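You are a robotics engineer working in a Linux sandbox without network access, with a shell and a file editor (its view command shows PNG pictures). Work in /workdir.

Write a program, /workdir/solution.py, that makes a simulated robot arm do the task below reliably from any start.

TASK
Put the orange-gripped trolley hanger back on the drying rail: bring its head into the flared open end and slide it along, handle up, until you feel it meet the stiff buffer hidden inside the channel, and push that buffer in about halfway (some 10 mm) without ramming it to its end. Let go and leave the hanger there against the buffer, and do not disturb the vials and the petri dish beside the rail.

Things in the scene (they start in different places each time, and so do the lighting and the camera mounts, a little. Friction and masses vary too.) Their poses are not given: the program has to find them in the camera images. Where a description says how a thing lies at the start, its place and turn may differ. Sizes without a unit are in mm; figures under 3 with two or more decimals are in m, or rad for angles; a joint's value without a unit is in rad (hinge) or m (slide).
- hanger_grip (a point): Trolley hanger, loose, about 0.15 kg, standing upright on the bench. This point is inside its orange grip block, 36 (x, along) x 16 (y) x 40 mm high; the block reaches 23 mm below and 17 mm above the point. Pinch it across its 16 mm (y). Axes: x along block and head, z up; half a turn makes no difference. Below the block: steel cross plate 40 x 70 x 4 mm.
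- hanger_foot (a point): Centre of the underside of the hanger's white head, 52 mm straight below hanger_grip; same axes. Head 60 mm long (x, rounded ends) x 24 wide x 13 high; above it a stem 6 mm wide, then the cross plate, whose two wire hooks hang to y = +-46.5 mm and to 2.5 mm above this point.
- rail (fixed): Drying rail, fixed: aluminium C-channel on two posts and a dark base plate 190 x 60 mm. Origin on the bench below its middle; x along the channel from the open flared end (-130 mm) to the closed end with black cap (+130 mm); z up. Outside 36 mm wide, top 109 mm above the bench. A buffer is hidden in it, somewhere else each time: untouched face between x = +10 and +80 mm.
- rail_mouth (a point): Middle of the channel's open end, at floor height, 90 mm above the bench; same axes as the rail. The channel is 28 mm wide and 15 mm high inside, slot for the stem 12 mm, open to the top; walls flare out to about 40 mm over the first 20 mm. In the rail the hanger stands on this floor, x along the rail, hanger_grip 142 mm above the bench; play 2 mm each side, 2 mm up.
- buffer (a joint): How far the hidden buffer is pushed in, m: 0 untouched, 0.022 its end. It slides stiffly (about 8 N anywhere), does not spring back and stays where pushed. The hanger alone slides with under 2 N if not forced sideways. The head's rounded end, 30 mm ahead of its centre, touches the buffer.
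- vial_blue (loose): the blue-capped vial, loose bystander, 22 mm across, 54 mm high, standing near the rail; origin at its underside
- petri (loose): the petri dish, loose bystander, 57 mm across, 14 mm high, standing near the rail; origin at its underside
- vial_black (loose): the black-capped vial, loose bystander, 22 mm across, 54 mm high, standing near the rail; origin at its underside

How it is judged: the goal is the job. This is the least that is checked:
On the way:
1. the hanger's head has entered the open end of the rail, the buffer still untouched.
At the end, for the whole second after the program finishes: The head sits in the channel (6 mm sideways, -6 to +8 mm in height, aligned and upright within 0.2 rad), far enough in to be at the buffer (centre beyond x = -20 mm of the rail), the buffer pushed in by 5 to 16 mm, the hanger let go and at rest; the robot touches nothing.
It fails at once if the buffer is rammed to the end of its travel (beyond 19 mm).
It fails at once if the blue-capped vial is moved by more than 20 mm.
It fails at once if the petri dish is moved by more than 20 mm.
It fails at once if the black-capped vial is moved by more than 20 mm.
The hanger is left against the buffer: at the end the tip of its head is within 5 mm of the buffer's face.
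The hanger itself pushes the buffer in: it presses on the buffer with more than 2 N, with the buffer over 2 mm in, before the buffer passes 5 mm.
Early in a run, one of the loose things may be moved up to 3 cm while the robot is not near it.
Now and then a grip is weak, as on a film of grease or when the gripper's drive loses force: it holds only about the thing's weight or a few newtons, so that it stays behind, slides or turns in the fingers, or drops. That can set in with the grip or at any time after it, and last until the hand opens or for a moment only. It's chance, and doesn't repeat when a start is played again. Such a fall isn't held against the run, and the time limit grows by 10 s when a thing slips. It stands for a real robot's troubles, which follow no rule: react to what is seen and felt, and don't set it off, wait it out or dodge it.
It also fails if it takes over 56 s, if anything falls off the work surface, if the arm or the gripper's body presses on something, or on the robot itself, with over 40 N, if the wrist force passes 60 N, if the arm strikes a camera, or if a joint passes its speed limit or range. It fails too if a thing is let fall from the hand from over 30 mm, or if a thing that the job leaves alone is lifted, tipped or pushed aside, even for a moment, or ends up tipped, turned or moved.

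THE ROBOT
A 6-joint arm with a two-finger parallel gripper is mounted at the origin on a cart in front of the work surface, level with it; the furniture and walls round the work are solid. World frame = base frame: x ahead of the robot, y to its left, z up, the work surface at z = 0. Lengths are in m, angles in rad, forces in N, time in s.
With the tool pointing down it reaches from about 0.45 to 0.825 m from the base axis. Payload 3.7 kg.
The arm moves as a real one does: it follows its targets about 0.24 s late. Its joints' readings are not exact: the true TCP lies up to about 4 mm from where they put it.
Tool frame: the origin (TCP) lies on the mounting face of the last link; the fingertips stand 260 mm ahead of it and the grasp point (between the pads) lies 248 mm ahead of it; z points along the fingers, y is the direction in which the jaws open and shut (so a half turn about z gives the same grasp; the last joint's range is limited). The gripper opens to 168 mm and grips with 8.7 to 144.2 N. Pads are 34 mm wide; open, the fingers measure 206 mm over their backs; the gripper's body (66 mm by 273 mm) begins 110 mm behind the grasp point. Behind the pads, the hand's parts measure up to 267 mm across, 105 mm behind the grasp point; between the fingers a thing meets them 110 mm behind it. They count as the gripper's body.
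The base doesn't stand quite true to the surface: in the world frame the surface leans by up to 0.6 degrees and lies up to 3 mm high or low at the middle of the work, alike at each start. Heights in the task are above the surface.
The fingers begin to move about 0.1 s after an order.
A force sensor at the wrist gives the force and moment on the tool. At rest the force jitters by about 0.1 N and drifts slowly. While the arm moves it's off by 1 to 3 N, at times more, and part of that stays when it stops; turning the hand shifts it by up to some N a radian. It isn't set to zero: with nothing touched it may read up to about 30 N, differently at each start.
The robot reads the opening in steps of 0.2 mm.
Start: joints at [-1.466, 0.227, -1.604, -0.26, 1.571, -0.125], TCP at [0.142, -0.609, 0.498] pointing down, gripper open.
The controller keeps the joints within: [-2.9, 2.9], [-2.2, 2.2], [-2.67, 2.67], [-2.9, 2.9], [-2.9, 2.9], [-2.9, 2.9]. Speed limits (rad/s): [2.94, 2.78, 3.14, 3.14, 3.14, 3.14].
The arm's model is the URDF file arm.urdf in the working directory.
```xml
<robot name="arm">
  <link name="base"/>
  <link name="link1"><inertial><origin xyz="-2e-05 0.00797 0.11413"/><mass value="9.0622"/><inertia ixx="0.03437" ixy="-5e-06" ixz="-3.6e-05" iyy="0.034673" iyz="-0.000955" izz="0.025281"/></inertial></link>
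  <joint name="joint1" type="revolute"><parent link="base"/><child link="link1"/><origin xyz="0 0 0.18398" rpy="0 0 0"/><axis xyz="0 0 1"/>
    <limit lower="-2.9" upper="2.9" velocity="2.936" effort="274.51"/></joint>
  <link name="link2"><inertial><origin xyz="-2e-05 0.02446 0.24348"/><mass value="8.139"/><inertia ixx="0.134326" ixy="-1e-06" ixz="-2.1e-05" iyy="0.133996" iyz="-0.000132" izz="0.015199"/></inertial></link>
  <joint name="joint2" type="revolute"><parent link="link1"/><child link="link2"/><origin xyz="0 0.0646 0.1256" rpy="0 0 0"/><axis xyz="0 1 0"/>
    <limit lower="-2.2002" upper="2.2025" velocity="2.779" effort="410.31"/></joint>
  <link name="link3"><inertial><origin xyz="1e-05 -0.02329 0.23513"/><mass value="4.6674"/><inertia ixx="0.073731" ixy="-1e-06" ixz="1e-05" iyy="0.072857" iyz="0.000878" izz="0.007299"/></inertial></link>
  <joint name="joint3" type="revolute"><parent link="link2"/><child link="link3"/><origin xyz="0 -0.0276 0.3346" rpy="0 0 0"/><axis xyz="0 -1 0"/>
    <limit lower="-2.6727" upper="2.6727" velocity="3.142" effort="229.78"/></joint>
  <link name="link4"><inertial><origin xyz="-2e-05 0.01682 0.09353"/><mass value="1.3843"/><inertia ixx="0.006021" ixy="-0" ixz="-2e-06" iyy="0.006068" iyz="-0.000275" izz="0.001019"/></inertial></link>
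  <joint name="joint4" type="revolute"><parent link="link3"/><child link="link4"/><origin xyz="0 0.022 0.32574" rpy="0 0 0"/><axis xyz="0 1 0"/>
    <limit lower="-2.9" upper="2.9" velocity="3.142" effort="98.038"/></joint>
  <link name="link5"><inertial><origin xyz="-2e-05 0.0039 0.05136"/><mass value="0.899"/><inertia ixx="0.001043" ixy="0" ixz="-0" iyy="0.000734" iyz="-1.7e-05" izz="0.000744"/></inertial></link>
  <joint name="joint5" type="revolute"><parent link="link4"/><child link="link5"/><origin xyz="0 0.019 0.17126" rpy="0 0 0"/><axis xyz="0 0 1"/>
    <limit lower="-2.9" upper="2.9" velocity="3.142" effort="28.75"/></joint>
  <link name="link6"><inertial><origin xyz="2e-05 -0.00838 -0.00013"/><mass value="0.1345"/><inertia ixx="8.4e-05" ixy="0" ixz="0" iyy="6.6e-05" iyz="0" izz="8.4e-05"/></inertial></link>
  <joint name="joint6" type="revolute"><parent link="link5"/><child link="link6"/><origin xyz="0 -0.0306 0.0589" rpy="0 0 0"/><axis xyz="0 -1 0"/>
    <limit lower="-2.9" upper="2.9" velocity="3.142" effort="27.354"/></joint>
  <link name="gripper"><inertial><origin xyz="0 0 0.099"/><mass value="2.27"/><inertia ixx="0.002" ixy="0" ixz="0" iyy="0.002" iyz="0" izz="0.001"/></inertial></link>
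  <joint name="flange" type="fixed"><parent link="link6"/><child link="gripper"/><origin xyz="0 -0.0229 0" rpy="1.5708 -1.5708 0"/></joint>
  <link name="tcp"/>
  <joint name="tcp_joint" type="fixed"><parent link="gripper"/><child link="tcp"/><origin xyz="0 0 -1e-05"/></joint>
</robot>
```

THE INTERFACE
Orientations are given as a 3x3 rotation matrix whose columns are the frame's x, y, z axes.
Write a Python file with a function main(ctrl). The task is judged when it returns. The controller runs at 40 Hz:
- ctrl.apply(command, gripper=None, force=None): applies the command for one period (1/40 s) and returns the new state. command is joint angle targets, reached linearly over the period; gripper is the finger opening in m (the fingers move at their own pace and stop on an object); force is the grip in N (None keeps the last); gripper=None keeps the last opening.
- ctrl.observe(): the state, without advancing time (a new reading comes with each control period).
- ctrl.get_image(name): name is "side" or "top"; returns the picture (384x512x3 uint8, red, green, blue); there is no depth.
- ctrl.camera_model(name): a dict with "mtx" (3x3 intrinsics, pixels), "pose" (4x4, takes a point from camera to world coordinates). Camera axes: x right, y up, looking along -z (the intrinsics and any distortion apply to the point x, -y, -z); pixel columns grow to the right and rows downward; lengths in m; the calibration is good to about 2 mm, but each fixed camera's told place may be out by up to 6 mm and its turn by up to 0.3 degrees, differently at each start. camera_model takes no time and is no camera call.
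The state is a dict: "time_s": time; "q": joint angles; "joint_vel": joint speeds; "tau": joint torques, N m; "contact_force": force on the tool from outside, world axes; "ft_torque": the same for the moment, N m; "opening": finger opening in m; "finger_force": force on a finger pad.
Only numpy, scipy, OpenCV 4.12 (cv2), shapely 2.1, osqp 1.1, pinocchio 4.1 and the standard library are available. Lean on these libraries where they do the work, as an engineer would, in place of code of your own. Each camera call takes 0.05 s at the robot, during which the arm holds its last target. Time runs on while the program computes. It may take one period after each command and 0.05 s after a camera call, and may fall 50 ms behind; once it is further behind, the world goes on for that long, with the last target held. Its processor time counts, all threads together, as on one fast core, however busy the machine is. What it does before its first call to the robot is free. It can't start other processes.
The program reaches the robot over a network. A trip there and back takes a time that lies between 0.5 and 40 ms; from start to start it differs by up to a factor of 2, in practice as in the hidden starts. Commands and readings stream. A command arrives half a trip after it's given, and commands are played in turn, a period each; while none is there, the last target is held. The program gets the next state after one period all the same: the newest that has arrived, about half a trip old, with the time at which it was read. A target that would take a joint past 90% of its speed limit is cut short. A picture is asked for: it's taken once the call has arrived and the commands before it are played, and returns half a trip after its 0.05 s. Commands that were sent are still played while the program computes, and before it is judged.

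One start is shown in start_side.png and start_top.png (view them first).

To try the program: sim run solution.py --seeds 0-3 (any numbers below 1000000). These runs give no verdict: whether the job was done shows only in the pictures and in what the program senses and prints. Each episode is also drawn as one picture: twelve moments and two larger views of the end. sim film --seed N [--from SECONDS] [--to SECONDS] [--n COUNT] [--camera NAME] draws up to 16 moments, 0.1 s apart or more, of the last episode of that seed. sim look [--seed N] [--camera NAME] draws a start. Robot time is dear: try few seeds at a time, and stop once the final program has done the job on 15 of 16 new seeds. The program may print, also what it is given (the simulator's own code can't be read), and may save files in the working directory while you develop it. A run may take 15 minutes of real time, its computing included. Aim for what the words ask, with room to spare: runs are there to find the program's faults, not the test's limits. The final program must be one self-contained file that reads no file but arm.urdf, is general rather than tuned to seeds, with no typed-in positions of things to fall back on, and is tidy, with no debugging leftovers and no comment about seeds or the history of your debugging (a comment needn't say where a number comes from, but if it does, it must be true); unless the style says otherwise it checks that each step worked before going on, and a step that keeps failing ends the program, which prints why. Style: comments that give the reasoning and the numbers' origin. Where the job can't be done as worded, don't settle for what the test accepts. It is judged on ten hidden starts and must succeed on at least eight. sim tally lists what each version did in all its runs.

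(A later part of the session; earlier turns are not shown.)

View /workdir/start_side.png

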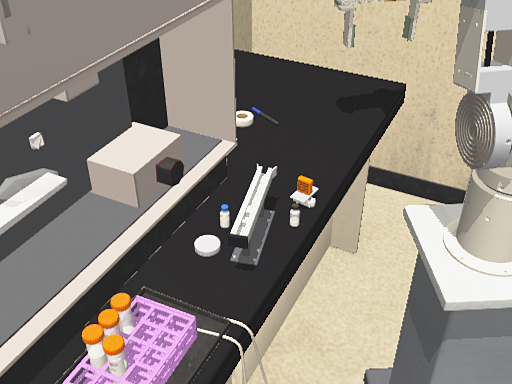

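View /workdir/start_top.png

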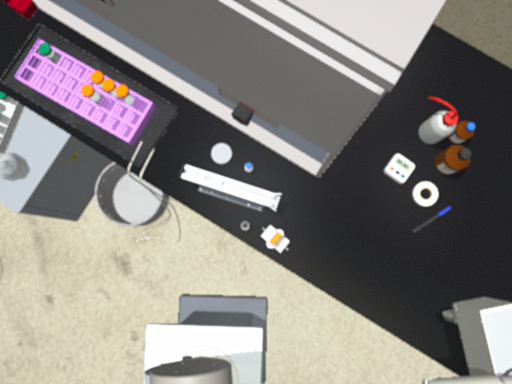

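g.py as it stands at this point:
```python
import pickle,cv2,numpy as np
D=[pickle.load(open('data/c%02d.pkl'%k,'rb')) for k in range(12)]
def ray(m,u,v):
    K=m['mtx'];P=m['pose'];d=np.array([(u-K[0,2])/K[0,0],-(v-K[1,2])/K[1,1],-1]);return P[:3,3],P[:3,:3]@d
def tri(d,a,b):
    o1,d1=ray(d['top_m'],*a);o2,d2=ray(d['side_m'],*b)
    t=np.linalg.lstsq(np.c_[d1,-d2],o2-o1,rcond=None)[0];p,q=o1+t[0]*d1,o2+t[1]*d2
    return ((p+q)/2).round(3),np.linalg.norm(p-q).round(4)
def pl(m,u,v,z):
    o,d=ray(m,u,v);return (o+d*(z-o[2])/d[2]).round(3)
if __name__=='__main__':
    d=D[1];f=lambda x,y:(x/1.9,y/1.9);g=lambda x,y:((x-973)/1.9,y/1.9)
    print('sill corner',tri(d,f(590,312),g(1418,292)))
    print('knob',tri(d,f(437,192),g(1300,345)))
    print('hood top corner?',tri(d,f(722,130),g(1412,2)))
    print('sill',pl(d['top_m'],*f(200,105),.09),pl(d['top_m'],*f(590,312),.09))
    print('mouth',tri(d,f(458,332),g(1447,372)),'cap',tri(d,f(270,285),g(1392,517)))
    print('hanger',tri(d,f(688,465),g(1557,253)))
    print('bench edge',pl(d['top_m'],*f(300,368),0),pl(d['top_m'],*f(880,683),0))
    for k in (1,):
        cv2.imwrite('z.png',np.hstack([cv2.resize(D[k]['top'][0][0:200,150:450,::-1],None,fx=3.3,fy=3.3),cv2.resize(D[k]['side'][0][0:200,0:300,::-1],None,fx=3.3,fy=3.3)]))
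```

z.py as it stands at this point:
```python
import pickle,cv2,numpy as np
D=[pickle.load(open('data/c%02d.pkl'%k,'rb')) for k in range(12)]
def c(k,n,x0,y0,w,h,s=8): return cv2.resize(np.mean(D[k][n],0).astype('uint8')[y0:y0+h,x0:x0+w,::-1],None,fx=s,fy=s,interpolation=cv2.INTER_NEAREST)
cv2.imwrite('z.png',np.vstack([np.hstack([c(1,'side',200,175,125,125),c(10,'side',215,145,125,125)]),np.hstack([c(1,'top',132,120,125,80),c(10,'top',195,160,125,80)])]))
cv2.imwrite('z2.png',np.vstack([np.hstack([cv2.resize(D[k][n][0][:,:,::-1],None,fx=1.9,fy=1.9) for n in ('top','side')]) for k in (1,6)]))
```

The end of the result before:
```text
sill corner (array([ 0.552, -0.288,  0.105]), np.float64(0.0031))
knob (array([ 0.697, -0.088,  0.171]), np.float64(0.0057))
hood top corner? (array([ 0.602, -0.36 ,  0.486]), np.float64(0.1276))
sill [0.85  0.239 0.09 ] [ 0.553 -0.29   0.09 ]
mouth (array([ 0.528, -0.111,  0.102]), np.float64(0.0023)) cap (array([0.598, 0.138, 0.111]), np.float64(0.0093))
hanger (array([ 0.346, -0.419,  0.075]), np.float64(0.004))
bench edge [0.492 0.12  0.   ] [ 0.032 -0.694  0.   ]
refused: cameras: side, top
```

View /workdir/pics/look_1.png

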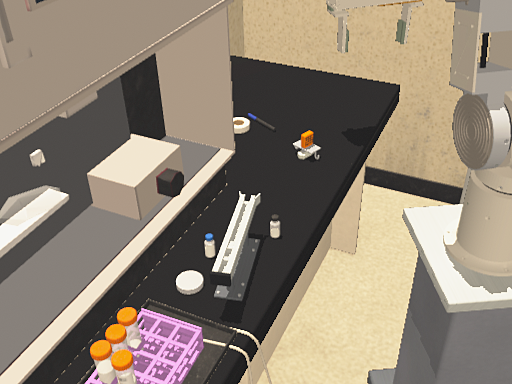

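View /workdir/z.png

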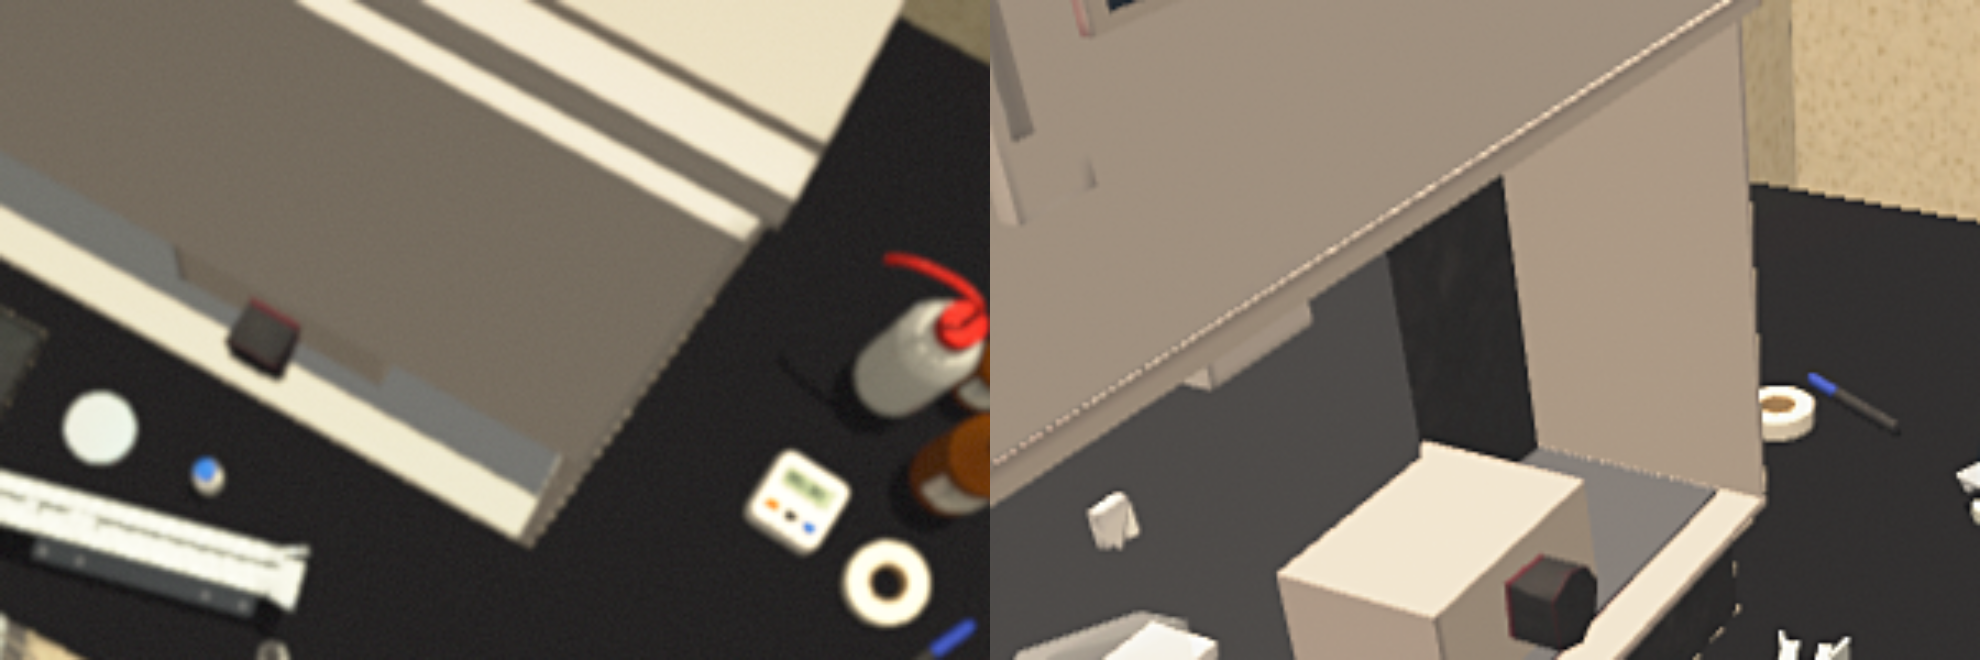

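```bash
cd /workdir; cat > o.py <<'E'
from g import *
def rect(d,n,z,x0=0.15,x1=0.95,y0=-0.65,y1=0.35,s=0.002):
    m=d[n+'_m'];X,Y=np.meshgrid(np.arange(x1,x0,-s),np.arange(y1,y0,-s),indexing='ij')
    P=np.stack([X,Y,X*0+z],-1);c=(P-m['pose'][:3,3])@m['pose'][:3,:3];K=m['mtx']
    u=K[0,2]+K[0,0]*c[...,0]/-c[...,2];v=K[1,2]+K[1,1]*c[...,1]/c[...,2]
    return cv2.remap(d[n][0],u.astype('f4'),v.astype('f4'),cv2.INTER_LINEAR)
R=[rect(d,'top',0.1,s=.001) for d in D]
a=np.max(R,0); b=np.mean(R,0).astype('uint8')
cv2.imwrite('z.png',np.hstack([a,b])[:,:,::-1])
# hood front plane rectification
d=D[1];m=d['side_m']
c0=np.array([.552,-.288,0]);t=np.array([.49,.872,0]);n=np.array([-.872,.49,0])
for u,v in [(1735-990,28),(1755-990,5),(1400-990,240),(1010-990,490),(1210-990,388),(1305-990,320),(1760-990,495)]:
    o,r=ray(m,u/3.3,v/3.3);p=o+r*((c0-o)@n)/(r@n);print(u,v,((p-c0)@t).round(3),p[2].round(3))
for u,v in [(560,457),(400,375),(380,383),(180,275),(745,240),(530,545)]:
  for z in (.35,.4,.45):
    p=pl(d['top_m'],150+u/3.3,v/3.3,z);print(u,v,z,((p-c0)@t).round(3),((p-c0)@n).round(3))
E
python o.py
```

View /workdir/z.png

```text
745 28 0.01 0.471
765 5 -0.019 0.477
410 240 0.375 0.477
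20 490 0.635 0.479
220 388 0.52 0.467
315 320 0.453 0.469
770 495 0.008 0.121
560 457 0.35 0.015 -0.01
560 457 0.4 0.016 0.002
560 457 0.45 0.016 0.014
400 375 0.35 0.128 -0.009
400 375 0.4 0.123 0.004
400 375 0.45 0.119 0.015
380 383 0.35 0.136 0.002
380 383 0.4 0.131 0.013
380 383 0.45 0.126 0.025
180 275 0.35 0.281 0.001
180 275 0.4 0.269 0.012
180 275 0.45 0.256 0.024
745 240 0.35 -0.024 -0.189
745 240 0.4 -0.021 -0.169
745 240 0.45 -0.018 -0.148
530 545 0.35 0.005 0.048
530 545 0.4 0.007 0.058
530 545 0.45 0.008 0.067
```

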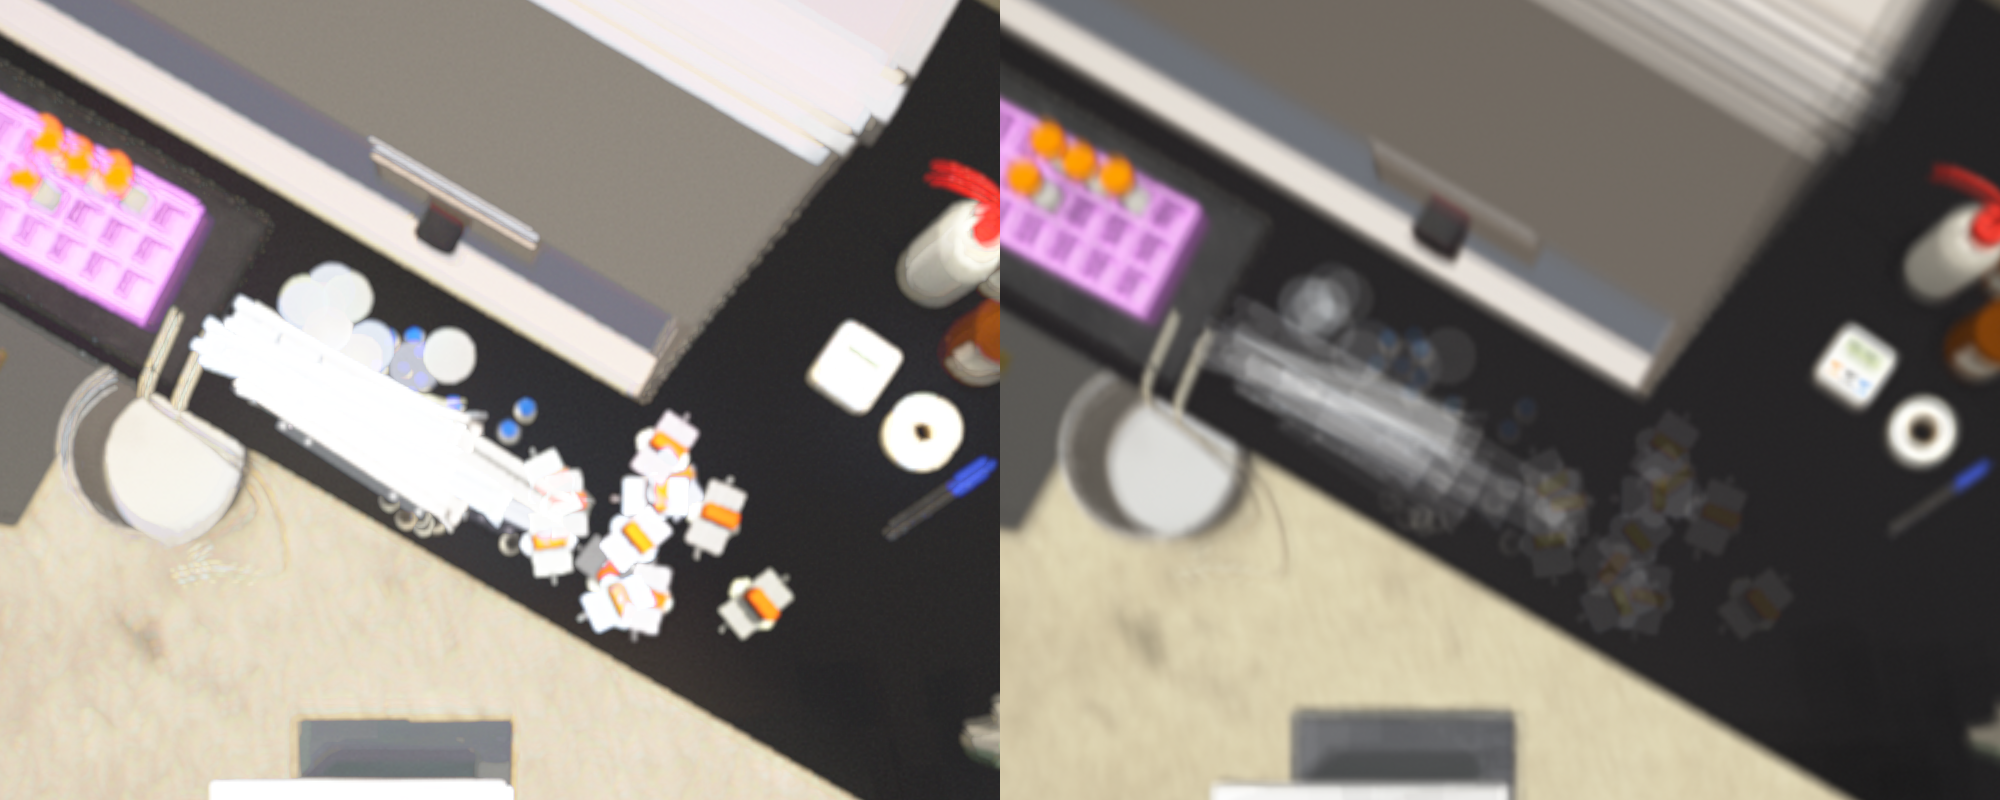

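```bash
cd /workdir; cat > vis.py <<'E'
import cv2
import numpy as np
cv2.setNumThreads(1)
MM = 1e-3

def rot_z(a):
    c, s = np.cos(a), np.sin(a)
    return np.array([[c, -s, 0], [s, c, 0], [0, 0, 1.0]])

def wrap(a, period=2 * np.pi):
    return (a + period / 2) % period - period / 2

class Camera:
    def __init__(self, model):
        self.K = np.asarray(model["mtx"], float)
        pose = np.asarray(model["pose"], float)
        self.R, self.pos = pose[:3, :3] * [1, -1, -1], pose[:3, 3]
    def project(self, points):
        c = (points - self.pos) @ self.R @ self.K.T
        return c[..., :2] / c[..., 2:]
    def on_plane(self, pixel, z):
        ray = self.R @ np.linalg.solve(self.K, [pixel[0], pixel[1], 1.0])
        return self.pos + ray * (z - self.pos[2]) / ray[2]

def rect(x0, x1, y0, y1):
    return [(x0, y0), (x1, y0), (x1, y1), (x0, y1)]

class Shape:
    """prisms: (paint, outline mm ccw, z0, z1), bottom up"""
    def __init__(self, prisms):
        self.faces=[]; verts=[]; keys={}; self.parts=[]
        for paint, outline, z0, z1 in prisms:
            o=np.array(outline,float); n=len(o); b=len(verts)
            verts += [(*p,z0) for p in o]+[(*p,z1) for p in o]
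            faces=[(np.arange(b+n,b+2*n),np.array([0,0,1.]),keys.setdefault((paint,'top'),len(keys)+1))]
            for i in range(n):
                j=(i+1)%n; e=o[j]-o[i]; nr=np.array([e[1],-e[0],0])/np.hypot(*e)
                k=int(round(np.arctan2(nr[1],nr[0])/(np.pi/2)))%4
                faces.append((np.array([b+i,b+j,b+n+j,b+n+i]),nr,keys.setdefault((paint,k),len(keys)+1)))
            self.parts.append((z0,np.r_[o.mean(0),z0]*MM,faces))
        self.verts=np.array(verts)*MM; self.n=len(keys)+1; self.keys=keys
    def draw(self, cam, pos, R, box, ss=4):
        x0,y0,w,h=box
        px=cam.project(self.verts@R.T+pos)
        px=np.round((((px-[x0,y0])+0.5)*ss-0.5)*16).astype(np.int32)
        eye=(cam.pos-pos)@R
        lab=np.zeros((h*ss,w*ss),np.uint8)
        for z0,c,faces in sorted(self.parts,key=lambda p:(p[0],-abs(p[1][1]-eye[1]))):
            for idx,nr,k in faces:
                if nr@(eye-self.verts[idx[0]])>0:
                    cv2.fillConvexPoly(lab,px[idx],k,cv2.LINE_8,4)
        return lab

ang=np.radians(np.arange(-90,91,30))
nose=np.c_[18+12*np.cos(ang),12*np.sin(ang)]
HANGER_PARTS=[('head',np.r_[nose,-nose],0,13),('plate',rect(-20,20,-35,35),25,29),('grip',rect(-18,18,-8,8),29,69)]
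HANGER=Shape(HANGER_PARTS)
RAIL=Shape([('base',rect(-95,95,-30,30),0,6),
  ('floor',[(-130,-21),(-110,-18),(-110,18),(-130,21)],85,90),
  ('floor',rect(-110,130,-18,18),85.5,90),
  ('wall',rect(-110,130,14,18),86,109),('wall',rect(-110,130,-18,-14),86,109),
  ('wall',[(-130,20),(-110,14),(-110,18),(-130,24)],86,109),('wall',[(-130,-24),(-110,-18),(-110,-14),(-130,-20)],86,109),
  ('wall',rect(-115,130,6,18),105,109),('wall',rect(-115,130,-18,-6),105,109),
  ('cap',rect(130,135,-19,19),85,110)])
RAIL.parts[-1]=(999,)+RAIL.parts[-1][1:]

def fit(shape, cam, image, pose, free=(0,1,3), blur=0.8, iters=8, debug=None, ss=4):
    """pose x,y,z,yaw"""
    pose=np.array(pose,float)
    px=cam.project(shape.verts@rot_z(pose[3]).T+pose[:3])
    lo=np.maximum(px.min(0).astype(int)-7,0); hi=np.minimum(px.max(0).astype(int)+8,image.shape[1::-1])
    box=(*lo,*(hi-lo)); raw=image[lo[1]:hi[1],lo[0]:hi[0]].astype(np.float32)
    size=np.abs(shape.verts[:,:2]).max()
    steps=np.array([1.2*MM,1.2*MM,1.2*MM,1.5*MM/size])
    for it in range(iters):
        extra=max(0.6,2.0-0.4*it)
        seen=cv2.GaussianBlur(raw,(0,0),extra)
        lab=shape.draw(cam,pose[:3],rot_z(pose[3]),box,ss)
        mid=lab[ss//2::ss,ss//2::ss]
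        lut=np.zeros((256,1,3),np.float32)
        for k in np.unique(mid):
            m=mid==k
            core=cv2.erode(m.astype(np.uint8),np.ones((2,2)if 0 else (3,3),np.uint8))>0
            lut[k,0]=np.median(raw[core if core.sum()>5 else m],axis=0)
        lut8=lut.astype(np.uint8)
        def paint(lab):
            im=cv2.LUT(cv2.merge([lab]*3),lut8)
            im=cv2.resize(im,box[2:],interpolation=cv2.INTER_AREA).astype(np.float32)
            return cv2.GaussianBlur(im,(0,0),np.hypot(blur,extra))
        def at(p): return paint(shape.draw(cam,p[:3],rot_z(p[3]),box,ss))
        model=paint(lab); res=seen-model
        J=np.stack([(at(pose+steps*np.eye(4)[i])-at(pose-steps*np.eye(4)[i])).ravel()/2 for i in free],1)
        err=np.linalg.norm(res,axis=2)
        w=np.repeat((1/(1+(err/60)**2)).ravel(),3)
        d=np.linalg.solve(J.T@(J*w[:,None])+1e-3*np.eye(len(free)),J.T@(w*res.ravel()))
        pose[list(free)]+=np.clip(d,-4,4)*steps[list(free)]
    near=cv2.dilate((mid>0).astype(np.uint8),np.ones((5,5),np.uint8))>0
    score=np.corrcoef(seen[near].ravel(),model[near].ravel())[0,1]
    if debug is not None: debug.append(np.hstack([seen,model,128+res]).clip(0,255).astype('uint8'))
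    return pose,score

def orange(image):
    hsv=cv2.cvtColor(image,cv2.COLOR_RGB2HSV)
    return cv2.inRange(hsv,(6,170,110),(32,255,255))

def plan_view(cam,image,z,cell):
    xs,ys=np.arange(0.1,0.9,cell),np.arange(-0.7,0.5,cell)
    X,Y=np.meshgrid(xs,ys)
    uv=cam.project(np.stack([X,Y,np.full_like(X,z)],-1)).astype(np.float32)
    return cv2.remap(image,uv,None,cv2.INTER_LINEAR),xs,ys

def find_rail(cam,image,debug=None):
    cell=4*MM
    view,xs,ys=plan_view(cam,image.min(axis=2),0.1,cell)
    view=view.astype(np.float32)
    g=np.arange(-38,39)*cell; X,Y=np.meshgrid(g,g)
    best=(-1e9,)
    for yaw in np.radians(np.arange(0,180,4)):
        u,v=np.abs(X*np.cos(yaw)+Y*np.sin(yaw)),-X*np.sin(yaw)+Y*np.cos(yaw)
        def mean(m): return cv2.filter2D(view,-1,(m/m.sum()).astype(np.float32))
        s=mean((u<.13)&(abs(v)<.016))-np.maximum(mean((u<.13)&(abs(v-.032)<.008)),mean((u<.13)&(abs(v+.032)<.008)))
        _,top,_,(i,j)=cv2.minMaxLoc(s)
        best=max(best,(top,xs[i],ys[j],yaw))
    _,x,y,yaw=best
    r=[fit(RAIL,cam,image,[x,y,0,yaw+k],debug=debug,iters=10) for k in (0,np.pi)]
    return best[0],r

def find_hanger(cam,image,debug=None):
    n,lab,st,cen=cv2.connectedComponentsWithStats(orange(image))
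    out=[]
    for k in range(1,n):
        if not 40<st[k,4]<220: continue
        pts=np.array([cam.on_plane(p,0.06)[:2] for p in np.argwhere(lab==k)[:,::-1]])
        ev,vec=np.linalg.eigh(np.cov(pts.T))
        out.append(fit(HANGER,cam,image,[*pts.mean(0),0,np.arctan2(vec[1,1],vec[0,1])],debug=debug))
    return sorted(out,key=lambda r:-r[1])
E
cat > tv.py <<'E'
from vis import *
import pickle,time
np.set_printoptions(precision=4,suppress=True)
dbg=[]
def tile(L,cols,s):
    h=max(a.shape[0] for a in L);w=max(a.shape[1] for a in L)
    L=[np.pad(a,((0,h-a.shape[0]),(0,w-a.shape[1]),(0,0))) for a in L]
    while len(L)%cols:L.append(L[0]*0)
    return cv2.resize(np.vstack([np.hstack(L[i:i+cols]) for i in range(0,len(L),cols)])[:,:,::-1],None,fx=s,fy=s,interpolation=cv2.INTER_NEAREST)
A=[];B=[]
for k in range(12):
    d=pickle.load(open('data/c%02d.pkl'%k,'rb'));T,S=Camera(d['top_m']),Camera(d['side_m']);t=time.time()
    b,r=find_rail(T,d['top'][0]);t1=time.time();p=max(r,key=lambda r:r[1])
    fit(RAIL,T,d['top'][0],p[0],debug=A)
    s=fit(RAIL,S,d['side'][0],p[0],blur=.3,iters=12,debug=A)
    print(k,'rail',round(b),p[0],[round(x[1],3) for x in r],(s[0]-p[0])*1e3,round(s[1],3),round(t1-t,2))
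    h=find_hanger(T,d['top'][0]);fit(HANGER,T,d['top'][0],h[0][0],debug=B);s=fit(HANGER,S,d['side'][0],h[0][0],blur=.3,iters=12,debug=B)
    print('    hang',h[0][0],[round(x[1],2) for x in h],(s[0]-h[0][0])*1e3,round(s[1],3))
cv2.imwrite('z.png',tile(A[:8],2,2.7));cv2.imwrite('z2.png',tile(B,4,3))
E
python tv.py
```

View /workdir/z.png

View /workdir/z2.png

```text
0 rail 192 [ 0.5079 -0.0042  0.      1.0015] [np.float64(0.975), np.float64(0.961)] [ 0.9186  3.0883  0.     -6.8351] 0.703 0.52
    hang [ 0.4498 -0.2191  0.      1.7002] [np.float64(0.96), np.float64(0.78), np.float64(0.73), np.float64(0.52)] [ -3.3903  13.9527   0.     -49.8905] 0.719
1 rail 170 [0.5642 0.0158 0.     1.2843] [np.float64(0.979), np.float64(0.973)] [ 2.5435 -5.1632  0.     -0.1328] 0.957 0.5
    hang [ 0.3451 -0.4199  0.      0.682 ] [np.float64(0.94), np.float64(0.79), np.float64(0.77), np.float64(0.76), np.float64(0.74)] [  1.9632 -11.8602   0.      17.405 ] 0.943
2 rail 183 [ 0.5245 -0.0137  0.      1.1736] [np.float64(0.986), np.float64(0.972)] [-1.8688  0.2187  0.      0.914 ] 0.904 0.48
    hang [ 0.5078 -0.3225  0.      0.9745] [np.float64(0.94), np.float64(0.77), np.float64(0.65), np.float64(0.46)] [-1.0299 -4.1485  0.      7.4141] 0.946
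3 rail 177 [0.5491 0.0386 0.     1.0212] [np.float64(0.979), np.float64(0.966)] [4.1099 0.952  0.     7.4655] 0.925 0.47
    hang [ 0.4139 -0.2914  0.     -2.439 ] [np.float64(0.93), np.float64(0.74), np.float64(0.66), np.float64(0.51)] [ 9.4912  1.6964  0.     20.3161] 0.949
4 rail 170 [ 0.5656 -0.007   0.      1.0257] [np.float64(0.973), np.float64(0.961)] [ 0.7128 11.9751  0.      2.8653] 0.906 0.47
    hang [ 0.4376 -0.3762  0.      1.1529] [np.float64(0.96), np.float64(0.71), np.float64(0.69), np.float64(0.49)] [ 4.9897 16.0772  0.     25.5919] 0.934
5 rail 172 [ 0.5053 -0.0449  0.      1.0829] [np.float64(0.985), np.float64(0.967)] [0.9165 4.1241 0.     6.183 ] 0.916 0.48
    hang [ 0.4601 -0.3131  0.      3.1201] [np.float64(0.91), np.float64(0.75), np.float64(0.59), np.float64(0.54)] [ 2.529  -0.1135  0.     12.4909] 0.907
6 rail 171 [ 0.4834 -0.0913  0.      1.1151] [np.float64(0.989), np.float64(0.982)] [-2.5907  5.6599  0.     -3.7134] 0.936 0.47
    hang [ 0.4737 -0.3307  0.      2.1715] [np.float64(0.96), np.float64(0.83), np.float64(0.74), np.float64(0.67), np.float64(0.55)] [ -1.353    7.2556   0.     -38.7292] 0.871
7 rail 181 [0.5753 0.0026 0.     1.0692] [np.float64(0.984), np.float64(0.97)] [-0.6974  5.1778  0.      2.3311] 0.915 0.48
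    hang [ 0.4114 -0.2024  0.      1.7226] [np.float64(0.95), np.float64(0.75), np.float64(0.73), np.float64(0.51)] [  0.4166   1.9411   0.     -20.0027] 0.946
8 rail 159 [0.561  0.0223 0.     1.2344] [np.float64(0.979), np.float64(0.964)] [-2.5016 -5.5505  0.      1.9431] 0.95 0.48
    hang [ 0.3492 -0.2744  0.     -2.6994] [np.float64(0.93), np.float64(0.76), np.float64(0.6), np.float64(0.48)] [ -2.9913 -15.2249   0.     -31.9128] 0.953
9 rail 163 [0.5434 0.0065 0.     1.0425] [np.float64(0.99), np.float64(0.975)] [ 0.2934 10.4086  0.      4.432 ] 0.948 0.47
    hang [ 0.3525 -0.3032  0.      1.3339] [np.float64(0.96), np.float64(0.79), np.float64(0.71), np.float64(0.52)] [ 2.0177  8.2775  0.     -0.5717] 0.968
10 rail 177 [ 0.4994 -0.1195  0.      1.0098] [np.float64(0.983), np.float64(0.971)] [14.7843 -3.7203  0.      4.3092] 0.92 0.47
    hang [ 0.3841 -0.2665  0.      2.5018] [np.float64(0.95), np.float64(0.78), np.float64(0.77), np.float64(0.48)] [18.3344 -3.2275  0.     33.831 ] 0.896
11 rail 189 [ 0.557  -0.0058  0.      1.2309] [np.float64(0.986), np.float64(0.974)] [ 0.3217  7.0656  0.     -7.3215] 0.808 0.46
    hang [ 0.4694 -0.205   0.      2.0639] [np.float64(0.92), np.float64(0.75), np.float64(0.73), np.float64(0.49)] [ 0.8219 14.5918  0.     -3.6625] 0.773
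```

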